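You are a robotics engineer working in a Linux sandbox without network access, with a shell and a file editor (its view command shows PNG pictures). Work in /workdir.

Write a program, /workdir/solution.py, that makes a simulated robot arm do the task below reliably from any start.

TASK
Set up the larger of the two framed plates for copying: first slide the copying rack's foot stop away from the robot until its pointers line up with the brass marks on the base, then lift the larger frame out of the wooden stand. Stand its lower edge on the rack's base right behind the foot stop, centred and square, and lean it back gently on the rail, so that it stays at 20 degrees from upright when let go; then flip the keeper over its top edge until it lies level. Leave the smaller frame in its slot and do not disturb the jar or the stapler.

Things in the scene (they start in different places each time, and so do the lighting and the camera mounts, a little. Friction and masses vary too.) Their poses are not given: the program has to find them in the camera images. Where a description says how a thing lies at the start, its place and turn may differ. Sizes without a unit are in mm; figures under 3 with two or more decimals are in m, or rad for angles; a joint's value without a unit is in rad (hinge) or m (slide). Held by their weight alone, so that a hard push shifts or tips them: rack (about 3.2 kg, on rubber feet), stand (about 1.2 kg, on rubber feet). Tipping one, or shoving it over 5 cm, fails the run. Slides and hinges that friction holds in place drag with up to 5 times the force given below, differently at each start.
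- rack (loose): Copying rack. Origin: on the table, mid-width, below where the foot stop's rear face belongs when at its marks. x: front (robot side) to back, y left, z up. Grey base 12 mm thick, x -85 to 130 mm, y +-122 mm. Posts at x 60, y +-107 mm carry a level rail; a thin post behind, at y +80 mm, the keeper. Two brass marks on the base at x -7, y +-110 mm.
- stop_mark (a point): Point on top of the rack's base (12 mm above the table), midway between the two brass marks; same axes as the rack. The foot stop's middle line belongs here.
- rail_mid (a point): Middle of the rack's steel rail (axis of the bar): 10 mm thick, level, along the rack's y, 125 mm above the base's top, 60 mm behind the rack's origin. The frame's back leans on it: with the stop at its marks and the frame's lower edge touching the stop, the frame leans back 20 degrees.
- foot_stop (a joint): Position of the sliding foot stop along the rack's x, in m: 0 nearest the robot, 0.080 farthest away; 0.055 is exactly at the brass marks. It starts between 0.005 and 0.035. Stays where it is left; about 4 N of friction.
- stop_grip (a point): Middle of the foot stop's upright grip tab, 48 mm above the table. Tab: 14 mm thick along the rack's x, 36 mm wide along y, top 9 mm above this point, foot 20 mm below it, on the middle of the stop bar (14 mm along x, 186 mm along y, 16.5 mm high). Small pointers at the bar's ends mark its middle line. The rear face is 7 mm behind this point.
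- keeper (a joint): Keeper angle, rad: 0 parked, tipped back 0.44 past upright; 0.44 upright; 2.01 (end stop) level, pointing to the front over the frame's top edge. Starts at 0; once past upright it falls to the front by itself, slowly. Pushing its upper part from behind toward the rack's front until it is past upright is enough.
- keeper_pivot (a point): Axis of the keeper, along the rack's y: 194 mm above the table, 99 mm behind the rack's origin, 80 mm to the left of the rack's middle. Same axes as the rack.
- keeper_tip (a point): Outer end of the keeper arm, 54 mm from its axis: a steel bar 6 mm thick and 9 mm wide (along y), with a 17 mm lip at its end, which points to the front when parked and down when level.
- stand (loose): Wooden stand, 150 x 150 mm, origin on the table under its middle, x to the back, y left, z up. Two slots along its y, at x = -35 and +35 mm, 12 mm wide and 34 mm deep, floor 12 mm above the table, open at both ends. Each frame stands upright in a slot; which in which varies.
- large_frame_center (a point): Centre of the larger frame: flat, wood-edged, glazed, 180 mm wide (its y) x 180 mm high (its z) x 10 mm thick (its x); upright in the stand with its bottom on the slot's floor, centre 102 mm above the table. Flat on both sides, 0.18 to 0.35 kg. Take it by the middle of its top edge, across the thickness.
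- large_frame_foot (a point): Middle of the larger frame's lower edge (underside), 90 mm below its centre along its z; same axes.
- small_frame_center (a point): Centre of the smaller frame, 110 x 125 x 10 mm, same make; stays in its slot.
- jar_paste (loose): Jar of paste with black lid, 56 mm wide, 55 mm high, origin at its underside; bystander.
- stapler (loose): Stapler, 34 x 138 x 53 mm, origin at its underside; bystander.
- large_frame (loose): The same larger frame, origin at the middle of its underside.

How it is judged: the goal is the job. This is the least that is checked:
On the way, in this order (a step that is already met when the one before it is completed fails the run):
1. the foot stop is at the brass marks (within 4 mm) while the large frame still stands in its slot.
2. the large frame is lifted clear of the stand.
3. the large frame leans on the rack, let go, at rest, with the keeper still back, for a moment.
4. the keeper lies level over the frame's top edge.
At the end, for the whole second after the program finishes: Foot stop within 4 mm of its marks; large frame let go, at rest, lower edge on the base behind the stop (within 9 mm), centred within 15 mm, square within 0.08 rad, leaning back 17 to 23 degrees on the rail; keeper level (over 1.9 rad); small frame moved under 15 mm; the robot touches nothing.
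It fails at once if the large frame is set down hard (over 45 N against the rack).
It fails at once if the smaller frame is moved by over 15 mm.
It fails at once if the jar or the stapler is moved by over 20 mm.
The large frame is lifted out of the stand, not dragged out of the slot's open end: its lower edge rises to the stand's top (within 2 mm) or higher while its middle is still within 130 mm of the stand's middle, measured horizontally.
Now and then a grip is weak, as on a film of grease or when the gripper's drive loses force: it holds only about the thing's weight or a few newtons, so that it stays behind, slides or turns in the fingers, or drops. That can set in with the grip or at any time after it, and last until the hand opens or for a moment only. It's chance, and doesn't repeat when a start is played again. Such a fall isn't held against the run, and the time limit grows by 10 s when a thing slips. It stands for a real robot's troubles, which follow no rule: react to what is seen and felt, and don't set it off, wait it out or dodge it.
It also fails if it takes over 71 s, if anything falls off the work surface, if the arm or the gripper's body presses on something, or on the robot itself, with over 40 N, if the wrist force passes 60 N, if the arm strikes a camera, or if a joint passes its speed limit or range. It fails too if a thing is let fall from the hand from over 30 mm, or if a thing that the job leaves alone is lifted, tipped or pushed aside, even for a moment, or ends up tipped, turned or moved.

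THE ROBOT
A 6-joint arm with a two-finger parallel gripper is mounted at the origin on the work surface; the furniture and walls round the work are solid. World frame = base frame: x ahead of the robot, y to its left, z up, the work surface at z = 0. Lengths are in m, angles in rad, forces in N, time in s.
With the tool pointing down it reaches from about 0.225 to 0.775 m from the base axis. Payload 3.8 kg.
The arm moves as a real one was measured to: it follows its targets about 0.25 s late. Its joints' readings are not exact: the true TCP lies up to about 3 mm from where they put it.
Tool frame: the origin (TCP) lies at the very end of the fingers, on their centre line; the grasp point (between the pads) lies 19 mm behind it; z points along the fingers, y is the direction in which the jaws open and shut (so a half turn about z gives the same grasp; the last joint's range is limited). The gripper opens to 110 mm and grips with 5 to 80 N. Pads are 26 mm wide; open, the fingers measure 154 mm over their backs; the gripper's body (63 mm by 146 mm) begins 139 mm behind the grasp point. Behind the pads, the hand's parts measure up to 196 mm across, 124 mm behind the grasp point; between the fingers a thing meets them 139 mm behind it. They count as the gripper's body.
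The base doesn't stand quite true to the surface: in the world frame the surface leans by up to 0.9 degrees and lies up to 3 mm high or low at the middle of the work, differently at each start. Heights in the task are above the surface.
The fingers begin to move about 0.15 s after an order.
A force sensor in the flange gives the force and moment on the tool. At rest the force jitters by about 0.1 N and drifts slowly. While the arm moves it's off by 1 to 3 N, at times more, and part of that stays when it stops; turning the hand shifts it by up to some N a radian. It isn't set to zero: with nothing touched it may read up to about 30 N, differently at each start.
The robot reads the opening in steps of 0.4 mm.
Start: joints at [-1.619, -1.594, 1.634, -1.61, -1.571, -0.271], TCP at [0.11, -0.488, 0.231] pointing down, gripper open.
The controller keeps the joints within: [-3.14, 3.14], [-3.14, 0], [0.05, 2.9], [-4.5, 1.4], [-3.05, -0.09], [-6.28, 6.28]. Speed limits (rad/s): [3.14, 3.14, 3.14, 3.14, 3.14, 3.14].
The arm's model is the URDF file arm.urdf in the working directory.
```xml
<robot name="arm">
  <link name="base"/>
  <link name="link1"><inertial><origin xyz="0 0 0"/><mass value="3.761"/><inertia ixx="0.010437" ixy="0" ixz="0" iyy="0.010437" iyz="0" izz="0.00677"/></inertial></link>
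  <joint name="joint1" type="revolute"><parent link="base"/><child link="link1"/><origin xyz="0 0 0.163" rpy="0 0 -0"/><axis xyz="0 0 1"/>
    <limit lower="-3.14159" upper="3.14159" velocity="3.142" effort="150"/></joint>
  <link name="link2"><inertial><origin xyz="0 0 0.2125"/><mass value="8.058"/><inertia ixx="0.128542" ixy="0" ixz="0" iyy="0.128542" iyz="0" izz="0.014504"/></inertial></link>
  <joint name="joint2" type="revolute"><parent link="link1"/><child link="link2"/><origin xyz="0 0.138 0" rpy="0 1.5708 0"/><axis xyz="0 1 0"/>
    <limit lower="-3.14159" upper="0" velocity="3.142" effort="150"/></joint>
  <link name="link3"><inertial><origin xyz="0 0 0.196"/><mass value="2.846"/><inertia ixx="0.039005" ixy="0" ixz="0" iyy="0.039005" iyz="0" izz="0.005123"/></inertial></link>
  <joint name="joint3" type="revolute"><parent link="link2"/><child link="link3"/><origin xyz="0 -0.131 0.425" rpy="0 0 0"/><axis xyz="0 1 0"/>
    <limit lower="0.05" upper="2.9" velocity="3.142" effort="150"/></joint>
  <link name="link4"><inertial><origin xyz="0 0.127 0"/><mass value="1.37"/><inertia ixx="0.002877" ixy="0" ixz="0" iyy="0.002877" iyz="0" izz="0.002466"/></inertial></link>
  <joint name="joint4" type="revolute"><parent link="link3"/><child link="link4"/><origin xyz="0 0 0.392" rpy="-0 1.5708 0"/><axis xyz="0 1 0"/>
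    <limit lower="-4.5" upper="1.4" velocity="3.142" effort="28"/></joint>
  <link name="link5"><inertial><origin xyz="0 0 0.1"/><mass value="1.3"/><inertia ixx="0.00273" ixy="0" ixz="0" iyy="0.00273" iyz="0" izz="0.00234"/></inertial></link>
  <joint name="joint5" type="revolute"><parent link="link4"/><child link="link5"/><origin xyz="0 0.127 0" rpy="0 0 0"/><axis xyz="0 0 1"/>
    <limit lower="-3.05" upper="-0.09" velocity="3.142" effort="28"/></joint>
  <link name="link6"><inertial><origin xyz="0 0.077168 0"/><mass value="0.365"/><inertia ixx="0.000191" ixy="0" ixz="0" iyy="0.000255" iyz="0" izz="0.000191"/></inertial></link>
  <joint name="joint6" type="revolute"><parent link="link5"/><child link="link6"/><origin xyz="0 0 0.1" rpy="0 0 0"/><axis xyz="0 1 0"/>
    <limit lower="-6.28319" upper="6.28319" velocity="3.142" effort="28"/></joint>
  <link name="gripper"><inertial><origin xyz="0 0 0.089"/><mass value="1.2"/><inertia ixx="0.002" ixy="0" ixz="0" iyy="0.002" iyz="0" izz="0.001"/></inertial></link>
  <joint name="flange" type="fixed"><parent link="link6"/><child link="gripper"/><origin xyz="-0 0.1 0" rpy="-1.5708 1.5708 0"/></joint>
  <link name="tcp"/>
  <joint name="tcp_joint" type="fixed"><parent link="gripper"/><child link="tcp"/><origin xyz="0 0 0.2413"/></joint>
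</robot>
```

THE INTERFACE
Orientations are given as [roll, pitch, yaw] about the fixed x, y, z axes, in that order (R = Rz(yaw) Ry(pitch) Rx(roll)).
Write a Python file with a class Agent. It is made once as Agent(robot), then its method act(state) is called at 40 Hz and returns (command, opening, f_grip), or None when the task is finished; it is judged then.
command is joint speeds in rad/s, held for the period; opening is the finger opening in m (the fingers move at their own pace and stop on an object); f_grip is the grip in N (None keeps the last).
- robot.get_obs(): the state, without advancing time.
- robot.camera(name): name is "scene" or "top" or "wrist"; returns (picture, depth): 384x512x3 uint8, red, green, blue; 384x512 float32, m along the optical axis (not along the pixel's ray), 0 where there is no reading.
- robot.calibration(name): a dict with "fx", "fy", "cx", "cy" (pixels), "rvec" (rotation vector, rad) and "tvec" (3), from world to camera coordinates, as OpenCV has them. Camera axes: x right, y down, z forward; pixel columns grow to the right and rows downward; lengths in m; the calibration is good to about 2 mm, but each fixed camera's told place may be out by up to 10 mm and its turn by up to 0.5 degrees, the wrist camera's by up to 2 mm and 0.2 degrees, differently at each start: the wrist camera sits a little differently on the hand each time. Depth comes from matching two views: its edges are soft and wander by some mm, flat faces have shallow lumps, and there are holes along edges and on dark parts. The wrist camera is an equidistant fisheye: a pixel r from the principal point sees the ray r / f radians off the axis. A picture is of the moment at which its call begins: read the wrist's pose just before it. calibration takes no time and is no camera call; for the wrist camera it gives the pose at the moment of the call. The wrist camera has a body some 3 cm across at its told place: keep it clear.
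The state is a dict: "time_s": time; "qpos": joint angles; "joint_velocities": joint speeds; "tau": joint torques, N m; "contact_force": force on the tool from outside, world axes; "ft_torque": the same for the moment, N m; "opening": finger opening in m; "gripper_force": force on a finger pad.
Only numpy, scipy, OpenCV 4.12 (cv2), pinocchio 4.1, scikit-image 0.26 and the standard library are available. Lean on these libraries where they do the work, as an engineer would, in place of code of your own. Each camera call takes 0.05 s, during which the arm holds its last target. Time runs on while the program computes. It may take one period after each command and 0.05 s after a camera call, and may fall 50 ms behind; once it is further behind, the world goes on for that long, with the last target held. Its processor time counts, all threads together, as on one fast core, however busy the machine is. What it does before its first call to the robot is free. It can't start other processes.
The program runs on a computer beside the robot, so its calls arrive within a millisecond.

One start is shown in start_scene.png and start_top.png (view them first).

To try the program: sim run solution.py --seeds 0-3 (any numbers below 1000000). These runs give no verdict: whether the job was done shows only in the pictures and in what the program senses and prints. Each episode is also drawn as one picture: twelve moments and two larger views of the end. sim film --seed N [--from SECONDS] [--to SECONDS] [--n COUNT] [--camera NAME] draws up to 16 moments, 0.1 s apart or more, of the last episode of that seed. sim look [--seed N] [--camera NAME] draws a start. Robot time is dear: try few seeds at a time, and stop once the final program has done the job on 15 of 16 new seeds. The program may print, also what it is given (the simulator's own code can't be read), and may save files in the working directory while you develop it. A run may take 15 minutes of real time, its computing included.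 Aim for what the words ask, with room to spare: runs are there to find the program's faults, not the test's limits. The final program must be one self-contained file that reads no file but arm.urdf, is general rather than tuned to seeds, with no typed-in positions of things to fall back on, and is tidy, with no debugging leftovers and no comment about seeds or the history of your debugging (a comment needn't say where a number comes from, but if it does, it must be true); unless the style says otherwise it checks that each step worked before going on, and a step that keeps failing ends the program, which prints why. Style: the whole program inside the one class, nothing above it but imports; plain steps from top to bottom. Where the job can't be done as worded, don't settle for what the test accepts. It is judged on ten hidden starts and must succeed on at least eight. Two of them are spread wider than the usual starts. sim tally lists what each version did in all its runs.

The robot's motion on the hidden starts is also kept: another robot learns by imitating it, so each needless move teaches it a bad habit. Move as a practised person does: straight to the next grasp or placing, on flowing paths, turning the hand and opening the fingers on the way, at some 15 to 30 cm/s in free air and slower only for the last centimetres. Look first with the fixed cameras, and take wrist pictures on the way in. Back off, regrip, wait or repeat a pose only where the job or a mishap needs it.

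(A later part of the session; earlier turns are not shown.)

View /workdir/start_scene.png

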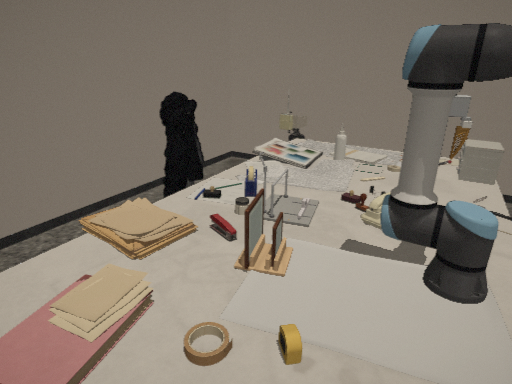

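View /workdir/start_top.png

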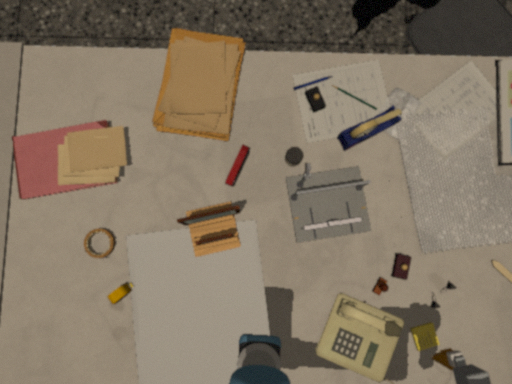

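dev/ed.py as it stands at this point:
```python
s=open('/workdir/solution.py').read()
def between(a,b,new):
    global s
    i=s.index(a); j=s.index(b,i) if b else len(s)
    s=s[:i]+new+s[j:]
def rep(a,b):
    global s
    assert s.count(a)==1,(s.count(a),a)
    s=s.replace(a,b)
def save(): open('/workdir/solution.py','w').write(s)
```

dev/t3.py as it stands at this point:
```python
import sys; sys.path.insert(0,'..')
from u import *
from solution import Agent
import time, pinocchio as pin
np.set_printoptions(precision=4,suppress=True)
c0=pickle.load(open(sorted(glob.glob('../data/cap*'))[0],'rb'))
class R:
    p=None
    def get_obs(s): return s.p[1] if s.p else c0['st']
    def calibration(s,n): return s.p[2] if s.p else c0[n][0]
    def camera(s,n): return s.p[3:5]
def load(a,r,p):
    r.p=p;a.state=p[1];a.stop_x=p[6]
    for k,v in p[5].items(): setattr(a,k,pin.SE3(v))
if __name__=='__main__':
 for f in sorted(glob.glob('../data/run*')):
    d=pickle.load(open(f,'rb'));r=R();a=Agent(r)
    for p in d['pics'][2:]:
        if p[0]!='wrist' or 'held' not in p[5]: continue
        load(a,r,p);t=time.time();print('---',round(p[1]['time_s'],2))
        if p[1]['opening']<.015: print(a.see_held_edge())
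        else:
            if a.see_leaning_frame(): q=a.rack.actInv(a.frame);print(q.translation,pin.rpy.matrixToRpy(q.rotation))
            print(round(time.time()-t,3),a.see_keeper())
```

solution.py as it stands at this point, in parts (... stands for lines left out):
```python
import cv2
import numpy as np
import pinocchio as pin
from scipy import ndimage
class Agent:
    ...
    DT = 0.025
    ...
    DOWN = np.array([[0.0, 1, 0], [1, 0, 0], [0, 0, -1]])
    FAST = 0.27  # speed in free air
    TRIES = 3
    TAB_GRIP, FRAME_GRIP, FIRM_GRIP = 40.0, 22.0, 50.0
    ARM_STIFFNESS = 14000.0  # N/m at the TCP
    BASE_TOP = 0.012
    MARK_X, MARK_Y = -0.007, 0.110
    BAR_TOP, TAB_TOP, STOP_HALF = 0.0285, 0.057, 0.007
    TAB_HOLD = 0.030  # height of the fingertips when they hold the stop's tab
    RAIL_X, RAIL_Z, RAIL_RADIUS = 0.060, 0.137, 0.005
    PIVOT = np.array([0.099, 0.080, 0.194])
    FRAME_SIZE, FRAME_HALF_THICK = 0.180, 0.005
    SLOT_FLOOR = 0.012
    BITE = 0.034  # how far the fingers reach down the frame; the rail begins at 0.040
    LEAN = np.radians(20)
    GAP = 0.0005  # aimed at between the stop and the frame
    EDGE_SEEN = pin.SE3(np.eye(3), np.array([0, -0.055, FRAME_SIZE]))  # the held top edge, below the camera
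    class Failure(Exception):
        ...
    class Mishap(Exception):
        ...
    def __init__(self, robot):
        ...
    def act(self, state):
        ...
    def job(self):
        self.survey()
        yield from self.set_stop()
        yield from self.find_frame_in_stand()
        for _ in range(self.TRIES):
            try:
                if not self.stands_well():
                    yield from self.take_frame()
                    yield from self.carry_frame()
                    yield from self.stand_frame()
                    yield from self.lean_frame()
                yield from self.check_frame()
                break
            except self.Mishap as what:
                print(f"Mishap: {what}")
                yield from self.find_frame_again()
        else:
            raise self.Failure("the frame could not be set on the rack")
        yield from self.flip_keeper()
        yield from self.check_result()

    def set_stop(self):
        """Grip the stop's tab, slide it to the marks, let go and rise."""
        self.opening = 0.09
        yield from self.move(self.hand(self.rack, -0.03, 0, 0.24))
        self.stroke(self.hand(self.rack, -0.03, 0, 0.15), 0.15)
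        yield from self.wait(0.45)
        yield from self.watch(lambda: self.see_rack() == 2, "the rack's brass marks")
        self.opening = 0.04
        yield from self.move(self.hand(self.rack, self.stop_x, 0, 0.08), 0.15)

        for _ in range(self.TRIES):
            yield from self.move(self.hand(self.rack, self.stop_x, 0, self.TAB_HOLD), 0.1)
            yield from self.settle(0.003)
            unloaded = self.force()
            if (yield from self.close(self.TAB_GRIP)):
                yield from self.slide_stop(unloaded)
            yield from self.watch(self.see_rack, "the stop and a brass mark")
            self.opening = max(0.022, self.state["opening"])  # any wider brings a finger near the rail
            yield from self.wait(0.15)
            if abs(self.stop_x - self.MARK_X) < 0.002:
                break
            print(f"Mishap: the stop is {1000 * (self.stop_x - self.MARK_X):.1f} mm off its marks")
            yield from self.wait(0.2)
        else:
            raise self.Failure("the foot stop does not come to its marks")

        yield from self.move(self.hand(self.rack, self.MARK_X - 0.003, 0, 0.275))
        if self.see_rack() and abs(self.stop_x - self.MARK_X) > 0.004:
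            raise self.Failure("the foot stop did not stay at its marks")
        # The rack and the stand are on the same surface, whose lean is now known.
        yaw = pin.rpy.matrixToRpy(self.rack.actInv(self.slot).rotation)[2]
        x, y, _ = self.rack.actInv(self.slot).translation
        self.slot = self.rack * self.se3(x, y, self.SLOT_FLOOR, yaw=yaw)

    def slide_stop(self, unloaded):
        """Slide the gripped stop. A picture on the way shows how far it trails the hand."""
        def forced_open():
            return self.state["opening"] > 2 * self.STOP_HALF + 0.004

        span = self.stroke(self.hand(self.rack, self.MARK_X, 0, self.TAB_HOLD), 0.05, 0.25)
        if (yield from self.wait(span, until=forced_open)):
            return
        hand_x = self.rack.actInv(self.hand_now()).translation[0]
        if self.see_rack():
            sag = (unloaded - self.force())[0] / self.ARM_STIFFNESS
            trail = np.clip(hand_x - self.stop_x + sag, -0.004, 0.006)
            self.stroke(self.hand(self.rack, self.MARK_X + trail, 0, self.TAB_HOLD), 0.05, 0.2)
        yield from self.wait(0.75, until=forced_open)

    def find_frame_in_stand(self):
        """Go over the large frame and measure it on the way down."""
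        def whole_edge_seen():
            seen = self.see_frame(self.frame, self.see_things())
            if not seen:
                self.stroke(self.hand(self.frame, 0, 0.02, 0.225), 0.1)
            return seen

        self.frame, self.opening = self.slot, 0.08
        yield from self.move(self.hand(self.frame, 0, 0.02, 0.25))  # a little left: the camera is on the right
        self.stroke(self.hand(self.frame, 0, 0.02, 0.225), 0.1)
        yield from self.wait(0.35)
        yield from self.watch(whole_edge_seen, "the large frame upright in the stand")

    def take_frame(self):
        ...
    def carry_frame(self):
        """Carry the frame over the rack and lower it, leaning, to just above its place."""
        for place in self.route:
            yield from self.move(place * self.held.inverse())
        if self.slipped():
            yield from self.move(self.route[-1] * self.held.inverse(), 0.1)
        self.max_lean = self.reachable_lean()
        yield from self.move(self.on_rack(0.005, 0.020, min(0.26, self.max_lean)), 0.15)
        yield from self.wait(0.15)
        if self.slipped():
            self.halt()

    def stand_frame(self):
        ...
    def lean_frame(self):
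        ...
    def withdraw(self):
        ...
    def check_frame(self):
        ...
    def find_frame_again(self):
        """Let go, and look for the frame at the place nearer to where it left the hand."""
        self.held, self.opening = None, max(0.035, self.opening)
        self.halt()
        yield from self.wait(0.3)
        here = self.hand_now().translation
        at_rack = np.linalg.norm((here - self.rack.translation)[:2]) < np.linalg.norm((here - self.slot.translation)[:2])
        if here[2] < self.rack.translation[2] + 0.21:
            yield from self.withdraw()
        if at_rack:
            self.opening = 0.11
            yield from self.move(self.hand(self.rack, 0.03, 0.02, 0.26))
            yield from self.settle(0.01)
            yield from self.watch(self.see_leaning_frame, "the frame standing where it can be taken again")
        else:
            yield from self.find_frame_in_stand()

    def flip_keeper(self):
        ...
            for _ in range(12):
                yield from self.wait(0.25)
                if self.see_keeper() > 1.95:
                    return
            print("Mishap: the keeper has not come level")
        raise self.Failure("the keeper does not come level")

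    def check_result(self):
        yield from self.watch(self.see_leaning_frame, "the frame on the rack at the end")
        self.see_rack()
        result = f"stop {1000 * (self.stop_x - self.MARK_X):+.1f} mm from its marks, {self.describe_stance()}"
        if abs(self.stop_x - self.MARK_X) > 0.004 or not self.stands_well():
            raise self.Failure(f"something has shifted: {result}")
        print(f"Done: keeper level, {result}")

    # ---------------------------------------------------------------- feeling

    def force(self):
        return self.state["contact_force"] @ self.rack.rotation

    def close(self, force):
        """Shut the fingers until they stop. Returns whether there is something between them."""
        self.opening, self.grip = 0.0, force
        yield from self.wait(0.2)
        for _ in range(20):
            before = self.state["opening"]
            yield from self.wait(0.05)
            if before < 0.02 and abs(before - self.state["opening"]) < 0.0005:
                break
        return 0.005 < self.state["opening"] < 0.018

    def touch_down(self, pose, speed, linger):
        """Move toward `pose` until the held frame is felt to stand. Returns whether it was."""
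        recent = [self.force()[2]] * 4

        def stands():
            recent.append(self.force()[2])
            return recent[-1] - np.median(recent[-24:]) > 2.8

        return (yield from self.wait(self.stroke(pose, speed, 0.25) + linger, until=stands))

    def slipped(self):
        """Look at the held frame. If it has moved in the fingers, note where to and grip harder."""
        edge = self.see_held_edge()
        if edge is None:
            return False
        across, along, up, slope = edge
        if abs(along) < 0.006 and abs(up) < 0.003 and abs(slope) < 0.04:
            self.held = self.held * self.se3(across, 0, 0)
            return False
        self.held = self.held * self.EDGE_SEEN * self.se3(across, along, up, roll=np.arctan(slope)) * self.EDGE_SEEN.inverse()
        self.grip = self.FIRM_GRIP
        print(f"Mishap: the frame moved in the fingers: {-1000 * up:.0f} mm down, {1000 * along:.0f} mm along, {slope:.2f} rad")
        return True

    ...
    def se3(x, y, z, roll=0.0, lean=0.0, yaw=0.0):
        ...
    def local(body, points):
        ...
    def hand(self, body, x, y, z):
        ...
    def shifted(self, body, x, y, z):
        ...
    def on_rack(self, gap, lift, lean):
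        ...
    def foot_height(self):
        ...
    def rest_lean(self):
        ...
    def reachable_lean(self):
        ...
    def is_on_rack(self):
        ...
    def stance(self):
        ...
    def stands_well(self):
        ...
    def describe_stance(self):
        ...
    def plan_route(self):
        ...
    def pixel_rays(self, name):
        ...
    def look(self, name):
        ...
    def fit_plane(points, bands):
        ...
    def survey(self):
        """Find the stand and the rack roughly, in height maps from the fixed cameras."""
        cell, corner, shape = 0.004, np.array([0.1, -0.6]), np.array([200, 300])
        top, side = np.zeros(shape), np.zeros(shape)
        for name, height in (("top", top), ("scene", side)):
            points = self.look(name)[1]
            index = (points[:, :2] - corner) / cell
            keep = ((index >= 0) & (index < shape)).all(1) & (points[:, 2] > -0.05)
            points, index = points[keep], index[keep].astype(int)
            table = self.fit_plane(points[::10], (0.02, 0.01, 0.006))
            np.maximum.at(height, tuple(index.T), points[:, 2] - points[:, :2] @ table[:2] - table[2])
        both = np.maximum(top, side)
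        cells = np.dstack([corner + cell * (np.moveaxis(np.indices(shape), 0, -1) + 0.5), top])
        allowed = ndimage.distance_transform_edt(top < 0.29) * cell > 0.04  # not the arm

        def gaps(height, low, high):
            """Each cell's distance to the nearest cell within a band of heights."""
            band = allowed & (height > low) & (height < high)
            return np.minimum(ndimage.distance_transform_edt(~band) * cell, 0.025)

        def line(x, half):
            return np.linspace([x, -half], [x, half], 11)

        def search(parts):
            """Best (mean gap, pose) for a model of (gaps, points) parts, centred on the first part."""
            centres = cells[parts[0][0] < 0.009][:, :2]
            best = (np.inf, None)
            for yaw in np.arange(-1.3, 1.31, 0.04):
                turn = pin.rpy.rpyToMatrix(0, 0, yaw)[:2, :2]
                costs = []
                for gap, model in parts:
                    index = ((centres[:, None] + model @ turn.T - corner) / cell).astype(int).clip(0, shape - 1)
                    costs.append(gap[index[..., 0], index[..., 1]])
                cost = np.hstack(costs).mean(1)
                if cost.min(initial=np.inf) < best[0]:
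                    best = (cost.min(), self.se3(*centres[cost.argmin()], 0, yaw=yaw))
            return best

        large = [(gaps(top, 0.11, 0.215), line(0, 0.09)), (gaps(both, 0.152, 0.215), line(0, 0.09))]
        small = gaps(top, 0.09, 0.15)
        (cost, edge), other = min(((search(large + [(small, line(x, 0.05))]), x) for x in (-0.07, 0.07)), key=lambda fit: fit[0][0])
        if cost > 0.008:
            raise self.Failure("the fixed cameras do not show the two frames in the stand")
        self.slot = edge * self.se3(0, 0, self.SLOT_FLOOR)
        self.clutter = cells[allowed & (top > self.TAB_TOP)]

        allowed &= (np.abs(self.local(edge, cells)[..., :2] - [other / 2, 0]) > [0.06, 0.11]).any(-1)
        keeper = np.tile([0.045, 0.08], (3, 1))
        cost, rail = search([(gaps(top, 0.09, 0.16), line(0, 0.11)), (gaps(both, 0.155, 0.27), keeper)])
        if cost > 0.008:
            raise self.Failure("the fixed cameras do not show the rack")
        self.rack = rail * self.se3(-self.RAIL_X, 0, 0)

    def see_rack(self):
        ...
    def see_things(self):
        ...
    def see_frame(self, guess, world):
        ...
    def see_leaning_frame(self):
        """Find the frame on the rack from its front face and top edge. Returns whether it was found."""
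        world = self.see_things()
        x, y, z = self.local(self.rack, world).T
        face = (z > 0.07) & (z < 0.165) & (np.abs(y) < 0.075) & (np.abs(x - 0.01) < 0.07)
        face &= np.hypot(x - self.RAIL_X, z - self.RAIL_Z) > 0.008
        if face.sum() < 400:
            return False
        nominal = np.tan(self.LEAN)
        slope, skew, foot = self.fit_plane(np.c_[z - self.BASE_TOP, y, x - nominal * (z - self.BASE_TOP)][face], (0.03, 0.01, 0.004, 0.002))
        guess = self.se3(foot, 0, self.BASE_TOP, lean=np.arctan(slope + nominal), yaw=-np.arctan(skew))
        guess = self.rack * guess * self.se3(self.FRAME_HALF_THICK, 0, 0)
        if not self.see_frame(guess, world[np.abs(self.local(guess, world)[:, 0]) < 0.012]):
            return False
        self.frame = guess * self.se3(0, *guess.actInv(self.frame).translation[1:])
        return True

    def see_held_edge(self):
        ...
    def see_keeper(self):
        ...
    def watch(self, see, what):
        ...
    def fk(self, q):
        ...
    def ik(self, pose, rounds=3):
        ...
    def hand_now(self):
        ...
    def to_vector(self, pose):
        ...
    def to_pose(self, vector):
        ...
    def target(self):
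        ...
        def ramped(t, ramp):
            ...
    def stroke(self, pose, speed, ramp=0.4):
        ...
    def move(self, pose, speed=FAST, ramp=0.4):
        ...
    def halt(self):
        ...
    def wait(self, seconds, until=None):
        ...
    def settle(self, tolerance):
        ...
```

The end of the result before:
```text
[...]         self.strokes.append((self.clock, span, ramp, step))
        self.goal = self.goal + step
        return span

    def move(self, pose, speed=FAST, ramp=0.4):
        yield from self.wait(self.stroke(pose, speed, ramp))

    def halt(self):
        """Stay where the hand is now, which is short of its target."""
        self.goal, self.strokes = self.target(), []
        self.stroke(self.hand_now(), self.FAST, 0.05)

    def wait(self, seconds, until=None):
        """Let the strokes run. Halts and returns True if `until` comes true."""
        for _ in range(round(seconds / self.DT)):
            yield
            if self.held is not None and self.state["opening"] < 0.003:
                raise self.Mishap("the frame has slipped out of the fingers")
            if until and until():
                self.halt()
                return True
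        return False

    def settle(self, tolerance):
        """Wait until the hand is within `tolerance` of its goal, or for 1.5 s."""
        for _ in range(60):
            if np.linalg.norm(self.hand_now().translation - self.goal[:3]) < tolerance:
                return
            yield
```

```bash
cd /workdir/dev; cat > edit8.py <<'E'
from ed import *
between('''        # The rack and the stand are on the same surface''','''    def slide_stop''','\n')
rep('''        self.frame, self.opening = self.slot, 0.08
''','''        slot = self.rack.actInv(self.slot)  # the stand is on the same surface as the rack, whose lean is known
        self.frame = self.rack * self.se3(*slot.translation[:2], self.SLOT_FLOOR, yaw=pin.rpy.matrixToRpy(slot.rotation)[2])
        self.opening = 0.08
''')
rep('''        else:
            yield from self.find_frame_in_stand()
''','''        else:
            upright = self.frame
            yield from self.find_frame_in_stand()
            across, along, _ = upright.actInv(self.frame).translation
            if abs(across) < 0.013:  # at most leaning in its slot: the closing fingers stand it up
                self.frame = upright * self.se3(0, along, 0)
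''')
rep('''        yield from self.move(self.on_rack(0.005, 0.020, min(0.26, self.max_lean)), 0.15)
        yield from self.wait(0.15)
''','''        span = self.stroke(self.on_rack(0.005, 0.020, min(0.26, self.max_lean)), 0.15)
        yield from self.wait(span + 0.15, until=self.pushed_up(7.0))
''')
between('    def touch_down','    def slipped','''    def pushed_up(self, limit):
        """A test, to be run each period, for a sudden upward force on the hand."""
        recent = [self.force()[2]] * 4

        def test():
            recent.append(self.force()[2])
            return recent[-1] - np.median(recent[-24:]) > limit

        return test

    def touch_down(self, pose, speed, linger):
        """Move toward `pose` until the held frame is felt to stand. Returns whether it was."""
        return (yield from self.wait(self.stroke(pose, speed, 0.25) + linger, until=self.pushed_up(2.8)))

''')
rep('''        (cost, edge), other = min(((search(large + [(small, line(x, 0.05))]), x) for x in (-0.07, 0.07)), key=lambda fit: fit[0][0])
''','''        fits = [(*search(large + [(small, line(x, 0.05))]), x) for x in (-0.07, 0.07)]
        cost, edge, small_x = min(fits, key=lambda fit: fit[0])
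''')
rep('[other / 2, 0]','[small_x / 2, 0]')
rep('''        slope, skew, foot = self.fit_plane(np.c_[z - self.BASE_TOP, y, x - nominal * (z - self.BASE_TOP)][face], (0.03, 0.01, 0.004, 0.002))
''','''        up = z - self.BASE_TOP
        slope, skew, foot = self.fit_plane(np.c_[up, y, x - nominal * up][face], (0.03, 0.01, 0.004, 0.002))
''')
rep('''    def check_result(self):
''','''    def check_result(self):
        """Look once more at the frame and the stop."""
''')
rep('''    def force(self):
''','''    def force(self):
        """The wrist force in the rack's axes. Only its changes mean anything."""
''')
save()
E
python3 edit8.py; cat > kin.py <<'E'
from t3 import *
rng=np.random.default_rng(0)
class K(Agent):
    def survey(s): pass
    def see_rack(s): s.stop_x=-.04 if not hasattr(s,'stop_x') else -.007; return 2
    def see_things(s): pass
    def see_frame(s,g,w): return True
    def slipped(s): return False
    def close(s,f): s.opening=.009; yield from s.wait(.4); return True
    def see_leaning_frame(s): s.frame=s.rack*s.se3(.005,0,.012,lean=.349); return True
    def see_keeper(s): return 2
    def foot_height(s): return 0
    def check_result(s): yield
res=[]
for i in range(150):
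    a=K(R());sg=rng.choice([-1,1])
    a.rack=a.se3(rng.uniform(.38,.63),sg*rng.uniform(.08,.3),0,yaw=rng.uniform(-.55,.55))
    a.slot=a.se3(rng.uniform(.36,.68),-sg*rng.uniform(.1,.33),.012,yaw=rng.uniform(-.8,.8))
    if np.linalg.norm(a.rack.act(np.array([.02,0,0]))-a.slot.translation)<.29: continue
    L=lambda T,p,q,n=15:np.linspace(p,q,n)@T.rotation.T+T.translation
    sx=rng.choice([-.07,.07]);small=np.vstack([L(a.slot,[sx,-.055,z],[sx,.055,z]) for z in (.125,.09,.05)])
    a.clutter=small[:15]-[0,0,.015]
    keeper=np.vstack([L(a.rack,[.099,.08,0],[.099,.08,.194]),L(a.rack,[.099,.08,.194],[.122,.08,.243]),L(a.rack,[.107,.08,.25],[.122,.08,.243])])
    rail=np.vstack([L(a.rack,[.06,-.112,.137],[.06,.112,.137]),L(a.rack,[.06,-.107,0],[.06,-.107,.137]),L(a.rack,[.06,.107,0],[.06,.107,.137])])
    st=dict(c0['st']);hist=[a.q.copy()]*5;q=a.q.copy();m=dict(k=1,r=1,s=1,fk=1);vm=0;em=0;el=9;n=0
    while True:
        st['qpos']=q;st['opening']=max(a.opening,.009);st['gripper_force']=22
        o=a.act(st);n+=1
        if o is None:break
        hist.append(a.q.copy());q=q+(hist[-5]-q)*.175;vm=max(vm,abs(o[0]).max());el=min(el,a.q[2])
        em=max(em,np.linalg.norm(a.fk(a.q).translation-a.target()[:3]))
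        H=a.fk(q)
        if a.held is not None:
            F=H*a.held*a.se3(0,0,.09);d=lambda P:np.linalg.norm(np.maximum(abs(a.local(F,P))-[.005,.09,.09],0),axis=1).min()
            m['k']=min(m['k'],d(keeper));m['s']=min(m['s'],d(small))
            if a.rack.actInv(H*a.held).translation[2]>.04:m['r']=min(m['r'],d(rail))
        elif not hasattr(a,'route'):
            m['fk']=min(m['fk'],np.linalg.norm(np.maximum(abs(a.local(H,keeper)+[0,0,.07])-[.013,st['opening']/2+.03,.07],0),axis=1).min())
    res.append([np.hypot(*a.rack.translation[:2]),np.hypot(*a.slot.translation[:2]),len(a.route),a.route[0].translation[2],m['k'],m['r'],m['s'],m['fk'],vm,el,em,getattr(a,'max_lean',0),n/40])
res=np.array(res);np.set_printoptions(precision=3,linewidth=200)
print('rr rs nroute h keeper rail small fingerkeeper vmax elbow err lean T');print(len(res),(res[:,2]==2).sum());print(res.min(0));print(res.max(0));print(res[(res[:,10]>.001)|(res[:,3]>.2)|(res[:,8]>1.6)])
E
OMP_NUM_THREADS=1 python3 kin.py
```

```text
rr rs nroute h keeper rail small fingerkeeper vmax elbow err lean T
136 18
[ 0.407  0.4    1.     0.097  0.025  0.02   0.023  0.02   0.694  0.33   0.     0.29  18.175]
[ 0.692  0.746  2.     0.185  0.037  0.022  0.065  0.078  1.502  1.456  0.     0.4   22.7  ]
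[]
```

```bash
cd /workdir; sim run solution.py --seeds 100-107
```

```text
seed 100: ran (20.0 s, 0.23 s of it while the program computed)
  peaks (forces smoothed over 0.04 s; joint_speed as a share of its limit): {'wrist_N': 13.83, 'joint_speed': 0.28}
  printed:
    Done: keeper level, stop +2.7 mm from its marks, frame -0.3 mm behind the stop, +2.4 mm off centre, leaning 19.5 deg, skew -0.004 rad
seed 101: ran (23.53 s, 0.21 s of it while the program computed)
  peaks (forces smoothed over 0.04 s; joint_speed as a share of its limit): {'wrist_N': 20.25, 'joint_speed': 0.33}
  printed:
    Done: keeper level, stop +1.5 mm from its marks, frame 0.2 mm behind the stop, +0.8 mm off centre, leaning 19.7 deg, skew -0.004 rad
seed 102: ran (22.77 s, 0.25 s of it while the program computed)
  peaks (forces smoothed over 0.04 s; joint_speed as a share of its limit): {'wrist_N': 18.1, 'joint_speed': 0.26}
  printed:
    Done: keeper level, stop +1.5 mm from its marks, frame -0.2 mm behind the stop, -0.9 mm off centre, leaning 20.6 deg, skew -0.006 rad
seed 103: ran (21.53 s, 0.23 s of it while the program computed)
  peaks (forces smoothed over 0.04 s; joint_speed as a share of its limit): {'wrist_N': 19.81, 'joint_speed': 0.26}
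  printed:
    Done: keeper level, stop +1.2 mm from its marks, frame -0.0 mm behind the stop, +0.3 mm off centre, leaning 20.1 deg, skew -0.001 rad
seed 104: ran (21.84 s, 0.22 s of it while the program computed)
  peaks (forces smoothed over 0.04 s; joint_speed as a share of its limit): {'wrist_N': 25.66, 'joint_speed': 0.28}
  printed:
    Done: keeper level, stop +2.7 mm from its marks, frame -1.2 mm behind the stop, +0.6 mm off centre, leaning 19.7 deg, skew -0.002 rad
seed 105: ran (21.61 s, 0.18 s of it while the program computed)
  peaks (forces smoothed over 0.04 s; joint_speed as a share of its limit): {'wrist_N': 19.07, 'joint_speed': 0.25}
  printed:
    Done: keeper level, stop +1.1 mm from its marks, frame -0.3 mm behind the stop, +0.9 mm off centre, leaning 20.3 deg, skew -0.004 rad
seed 106: ran (24.4 s, 0.2 s of it while the program computed)
  peaks (forces smoothed over 0.04 s; joint_speed as a share of its limit): {'wrist_N': 22.71, 'joint_speed': 0.32}
  printed:
    Done: keeper level, stop +2.3 mm from its marks, frame -1.0 mm behind the stop, +0.8 mm off centre, leaning 20.0 deg, skew -0.004 rad
seed 107: ran (20.44 s, 0.17 s of it while the program computed)
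  peaks (forces smoothed over 0.04 s; joint_speed as a share of its limit): {'wrist_N': 18.49, 'joint_speed': 0.23}
  printed:
    Done: keeper level, stop +0.6 mm from its marks, frame -0.3 mm behind the stop, +0.3 mm off centre, leaning 20.6 deg, skew -0.002 rad
seed 100 drawn, picture: /workdir/pics/film_34_100.png
seed 101 drawn, picture: /workdir/pics/film_34_101.png
seed 102 drawn, picture: /workdir/pics/film_34_102.png
seed 103 drawn, picture: /workdir/pics/film_34_103.png
seed 104 drawn, picture: /workdir/pics/film_34_104.png
seed 105 drawn, picture: /workdir/pics/film_34_105.png
seed 106 drawn, picture: /workdir/pics/film_34_106.png
seed 107 drawn, picture: /workdir/pics/film_34_107.png
8 run
```

```bash
cd /workdir; sim run solution.py --seeds 108-115 | grep -v drawn
```

View /workdir/pics/film_34_104.png

```text
seed 108: ran (21.09 s, 0.24 s of it while the program computed)
  peaks (forces smoothed over 0.04 s; joint_speed as a share of its limit): {'wrist_N': 14.11, 'joint_speed': 0.23}
  printed:
    Done: keeper level, stop +1.5 mm from its marks, frame -0.8 mm behind the stop, +0.4 mm off centre, leaning 20.6 deg, skew -0.003 rad
seed 109: ran (22.43 s, 0.26 s of it while the program computed)
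  peaks (forces smoothed over 0.04 s; joint_speed as a share of its limit): {'wrist_N': 21.72, 'joint_speed': 0.3}
  printed:
    Done: keeper level, stop +1.8 mm from its marks, frame 0.2 mm behind the stop, +0.7 mm off centre, leaning 19.8 deg, skew -0.002 rad
seed 110: ran (21.73 s, 0.18 s of it while the program computed)
  peaks (forces smoothed over 0.04 s; joint_speed as a share of its limit): {'wrist_N': 28.36, 'joint_speed': 0.33}
  printed:
    Done: keeper level, stop +3.0 mm from its marks, frame -1.0 mm behind the stop, +0.3 mm off centre, leaning 19.5 deg, skew -0.001 rad
seed 111: ran (21.35 s, 0.23 s of it while the program computed)
  peaks (forces smoothed over 0.04 s; joint_speed as a share of its limit): {'wrist_N': 17.19, 'joint_speed': 0.21}
  printed:
    Done: keeper level, stop +1.2 mm from its marks, frame -0.4 mm behind the stop, +1.2 mm off centre, leaning 20.4 deg, skew -0.002 rad
seed 112: ran (21.82 s, 0.17 s of it while the program computed)
  peaks (forces smoothed over 0.04 s; joint_speed as a share of its limit): {'wrist_N': 16.67, 'joint_speed': 0.27}
  printed:
    Done: keeper level, stop -0.0 mm from its marks, frame 1.0 mm behind the stop, +0.2 mm off centre, leaning 20.4 deg, skew +0.000 rad
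seed 113: ran (21.51 s, 0.13 s of it while the program computed)
  peaks (forces smoothed over 0.04 s; joint_speed as a share of its limit): {'wrist_N': 19.07, 'joint_speed': 0.21}
  printed:
    Done: keeper level, stop +1.9 mm from its marks, frame 0.0 mm behind the stop, -0.1 mm off centre, leaning 20.0 deg, skew -0.004 rad
seed 114: ran (23.67 s, 0.22 s of it while the program computed)
  peaks (forces smoothed over 0.04 s; joint_speed as a share of its limit): {'wrist_N': 21.9, 'joint_speed': 0.31}
  printed:
    Done: keeper level, stop +2.8 mm from its marks, frame -1.3 mm behind the stop, +0.9 mm off centre, leaning 20.3 deg, skew -0.006 rad
seed 115: ran (22.27 s, 0.22 s of it while the program computed)
  peaks (forces smoothed over 0.04 s; joint_speed as a share of its limit): {'wrist_N': 13.08, 'joint_speed': 0.27}
  printed:
    Done: keeper level, stop +1.3 mm from its marks, frame -0.3 mm behind the stop, +0.2 mm off centre, leaning 20.2 deg, skew -0.000 rad
8 run
```

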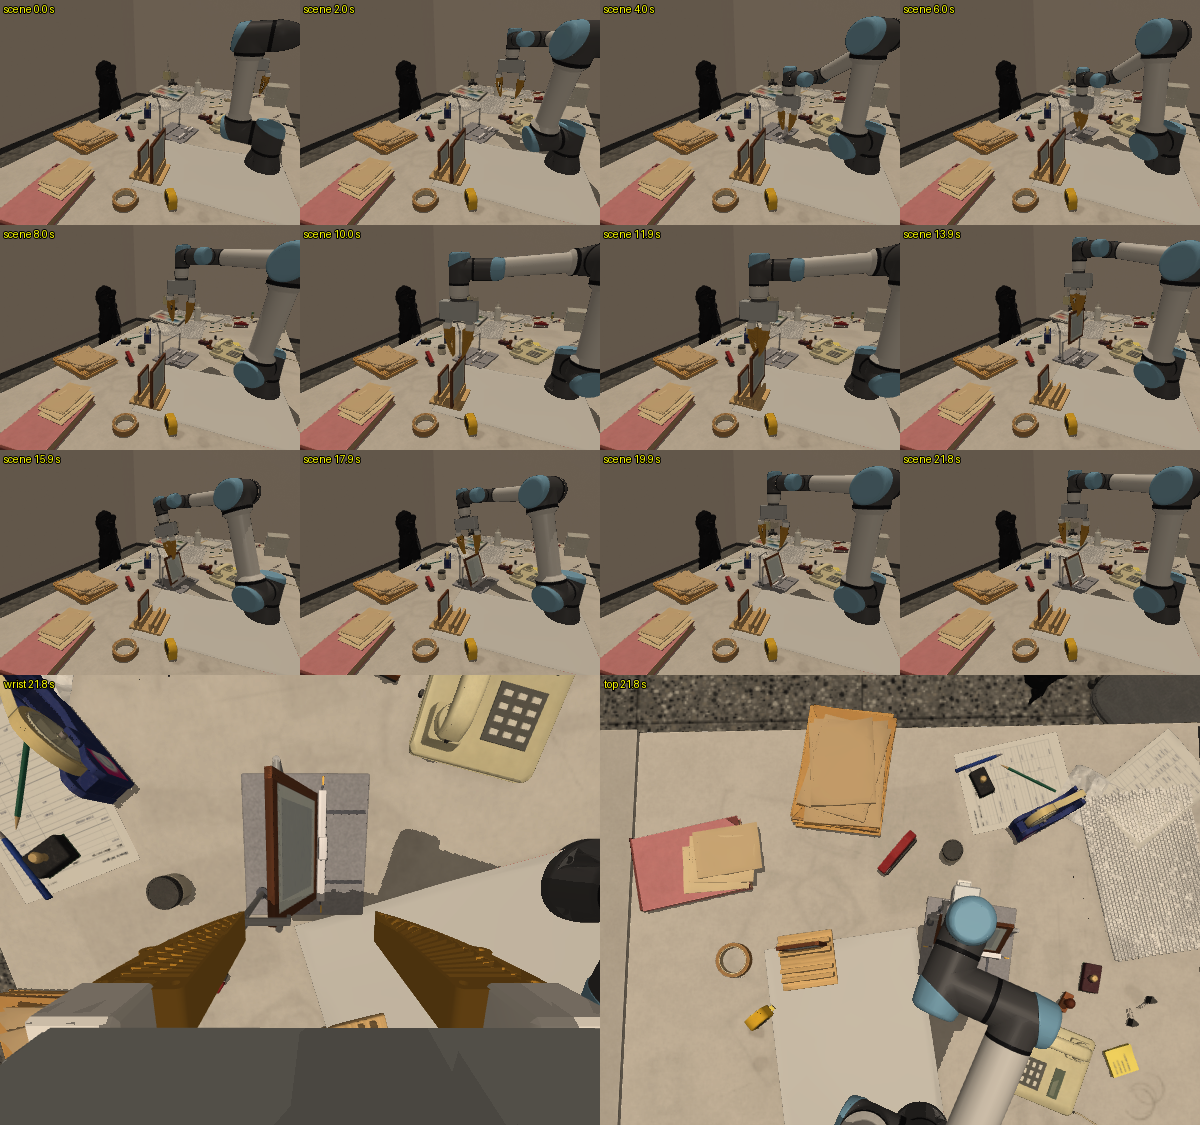

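```bash
cd /workdir/dev; cat > m.py <<'E'
import cv2,glob,numpy as np
o=[]
for s in range(100,116):
    im=cv2.imread(glob.glob('../pics/film_*_%d.png'%s)[0])[745:945,205:405]
    im=cv2.resize(im,None,fx=2,fy=2,interpolation=cv2.INTER_CUBIC);cv2.putText(im,str(s),(4,20),0,.7,(0,0,255),2);o.append(im)
cv2.imwrite('b.png',np.vstack([np.hstack(o[i:i+4]) for i in range(0,16,4)]))
E
python3 m.py; cat > kin2.py <<'E'
exec(open('kin.py').read().split('res=[]')[0])
for case in ('weak','out'):
    a=K(R());a.rack=a.se3(.52,-.2,0);a.slot=a.se3(.5,.2,.012);a.clutter=np.array([[.57,.2,.13]])
    st=dict(c0['st']);q=a.q.copy();k=0;n=0
    while True:
        st['qpos']=q;st['opening']=max(a.opening,.009);st['gripper_force']=22
        if a.held is not None:
            k+=1
            if k==6: st.update({'gripper_force':4} if case=='weak' else {'opening':0})
        o=a.act(st);n+=1
        if o is None:break
        q=q+(a.q-q)*.15
    print(case,'finished',n/40,a.stands_well())
E
python3 kin2.py; cd ..; grep -n "print(" solution.py; sim tally | tail -12
```

View /workdir/dev/b.png

```text
Mishap: the grip has gone weak
weak finished 19.925 True
Mishap: the frame has slipped out of the fingers
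out finished 21.525 True
64:            print(f"Giving up: {why}")
88:                print(f"Mishap: {what}")
116:            print(f"Mishap: the stop is {1000 * (self.stop_x - self.MARK_X):.1f} mm off its marks")
177:                print("Mishap: the grip has gone weak")
215:            print(f"Mishap: a touch {1000 * self.foot_height():.0f} mm above the base")
282:            print("Mishap: the keeper has not come level")
292:        print(f"Done: keeper level, {result}")
336:        print(f"Mishap: the frame moved in the fingers: {-1000 * up:.0f} mm down, {1000 * along:.0f} mm along, {slope:.2f} rad")
version 1, dev/cap.py: 6 runs, on seeds 0-5; peak wrist force 0 N, highest fall 0 mm, largest shift of a thing to be left alone 0 mm
version 2, dev/fly.py: 2 runs, on seeds 0,3; peak wrist force 2 N, highest fall 0 mm, largest shift of a thing to be left alone 0 mm
version 3, dev/log.py: 14 runs, on seeds 0-13; peak wrist force 23 N, highest fall 0 mm, largest shift of a thing to be left alone 0 mm
version 4, dev/faultA.py: 2 runs, on seeds 2,13; peak wrist force 19 N, highest fall 0 mm, largest shift of a thing to be left alone 0 mm
version 5, dev/faultB.py: 2 runs, on seeds 9,12; peak wrist force 18 N, highest fall 64 mm, largest shift of a thing to be left alone 0 mm
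version 6, solution.py as it stands: 16 runs, on seeds 100-115; peak wrist force 28 N, highest fall 0 mm, largest shift of a thing to be left alone 0 mm
```

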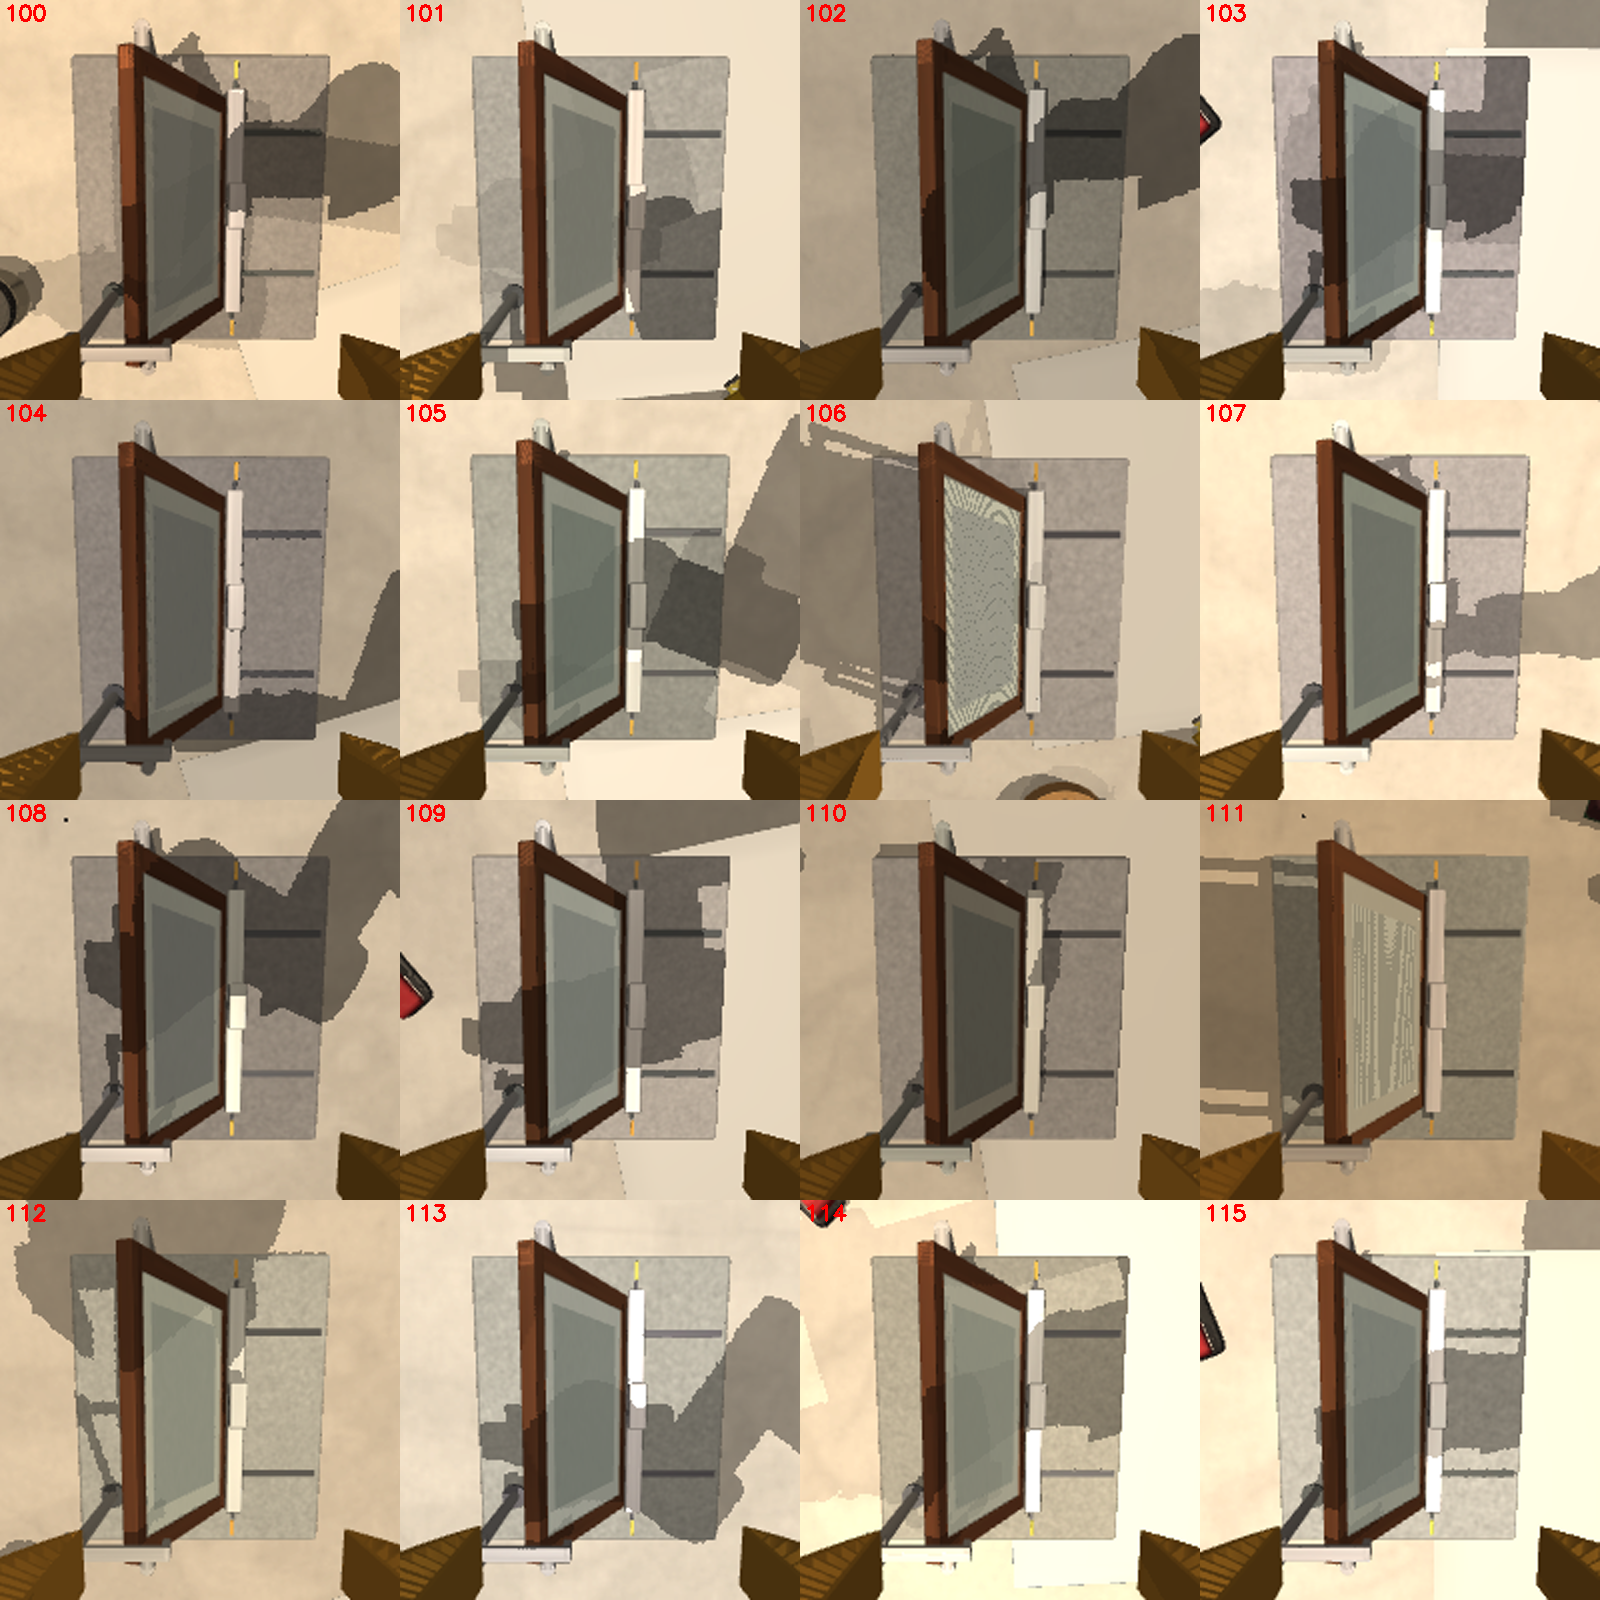

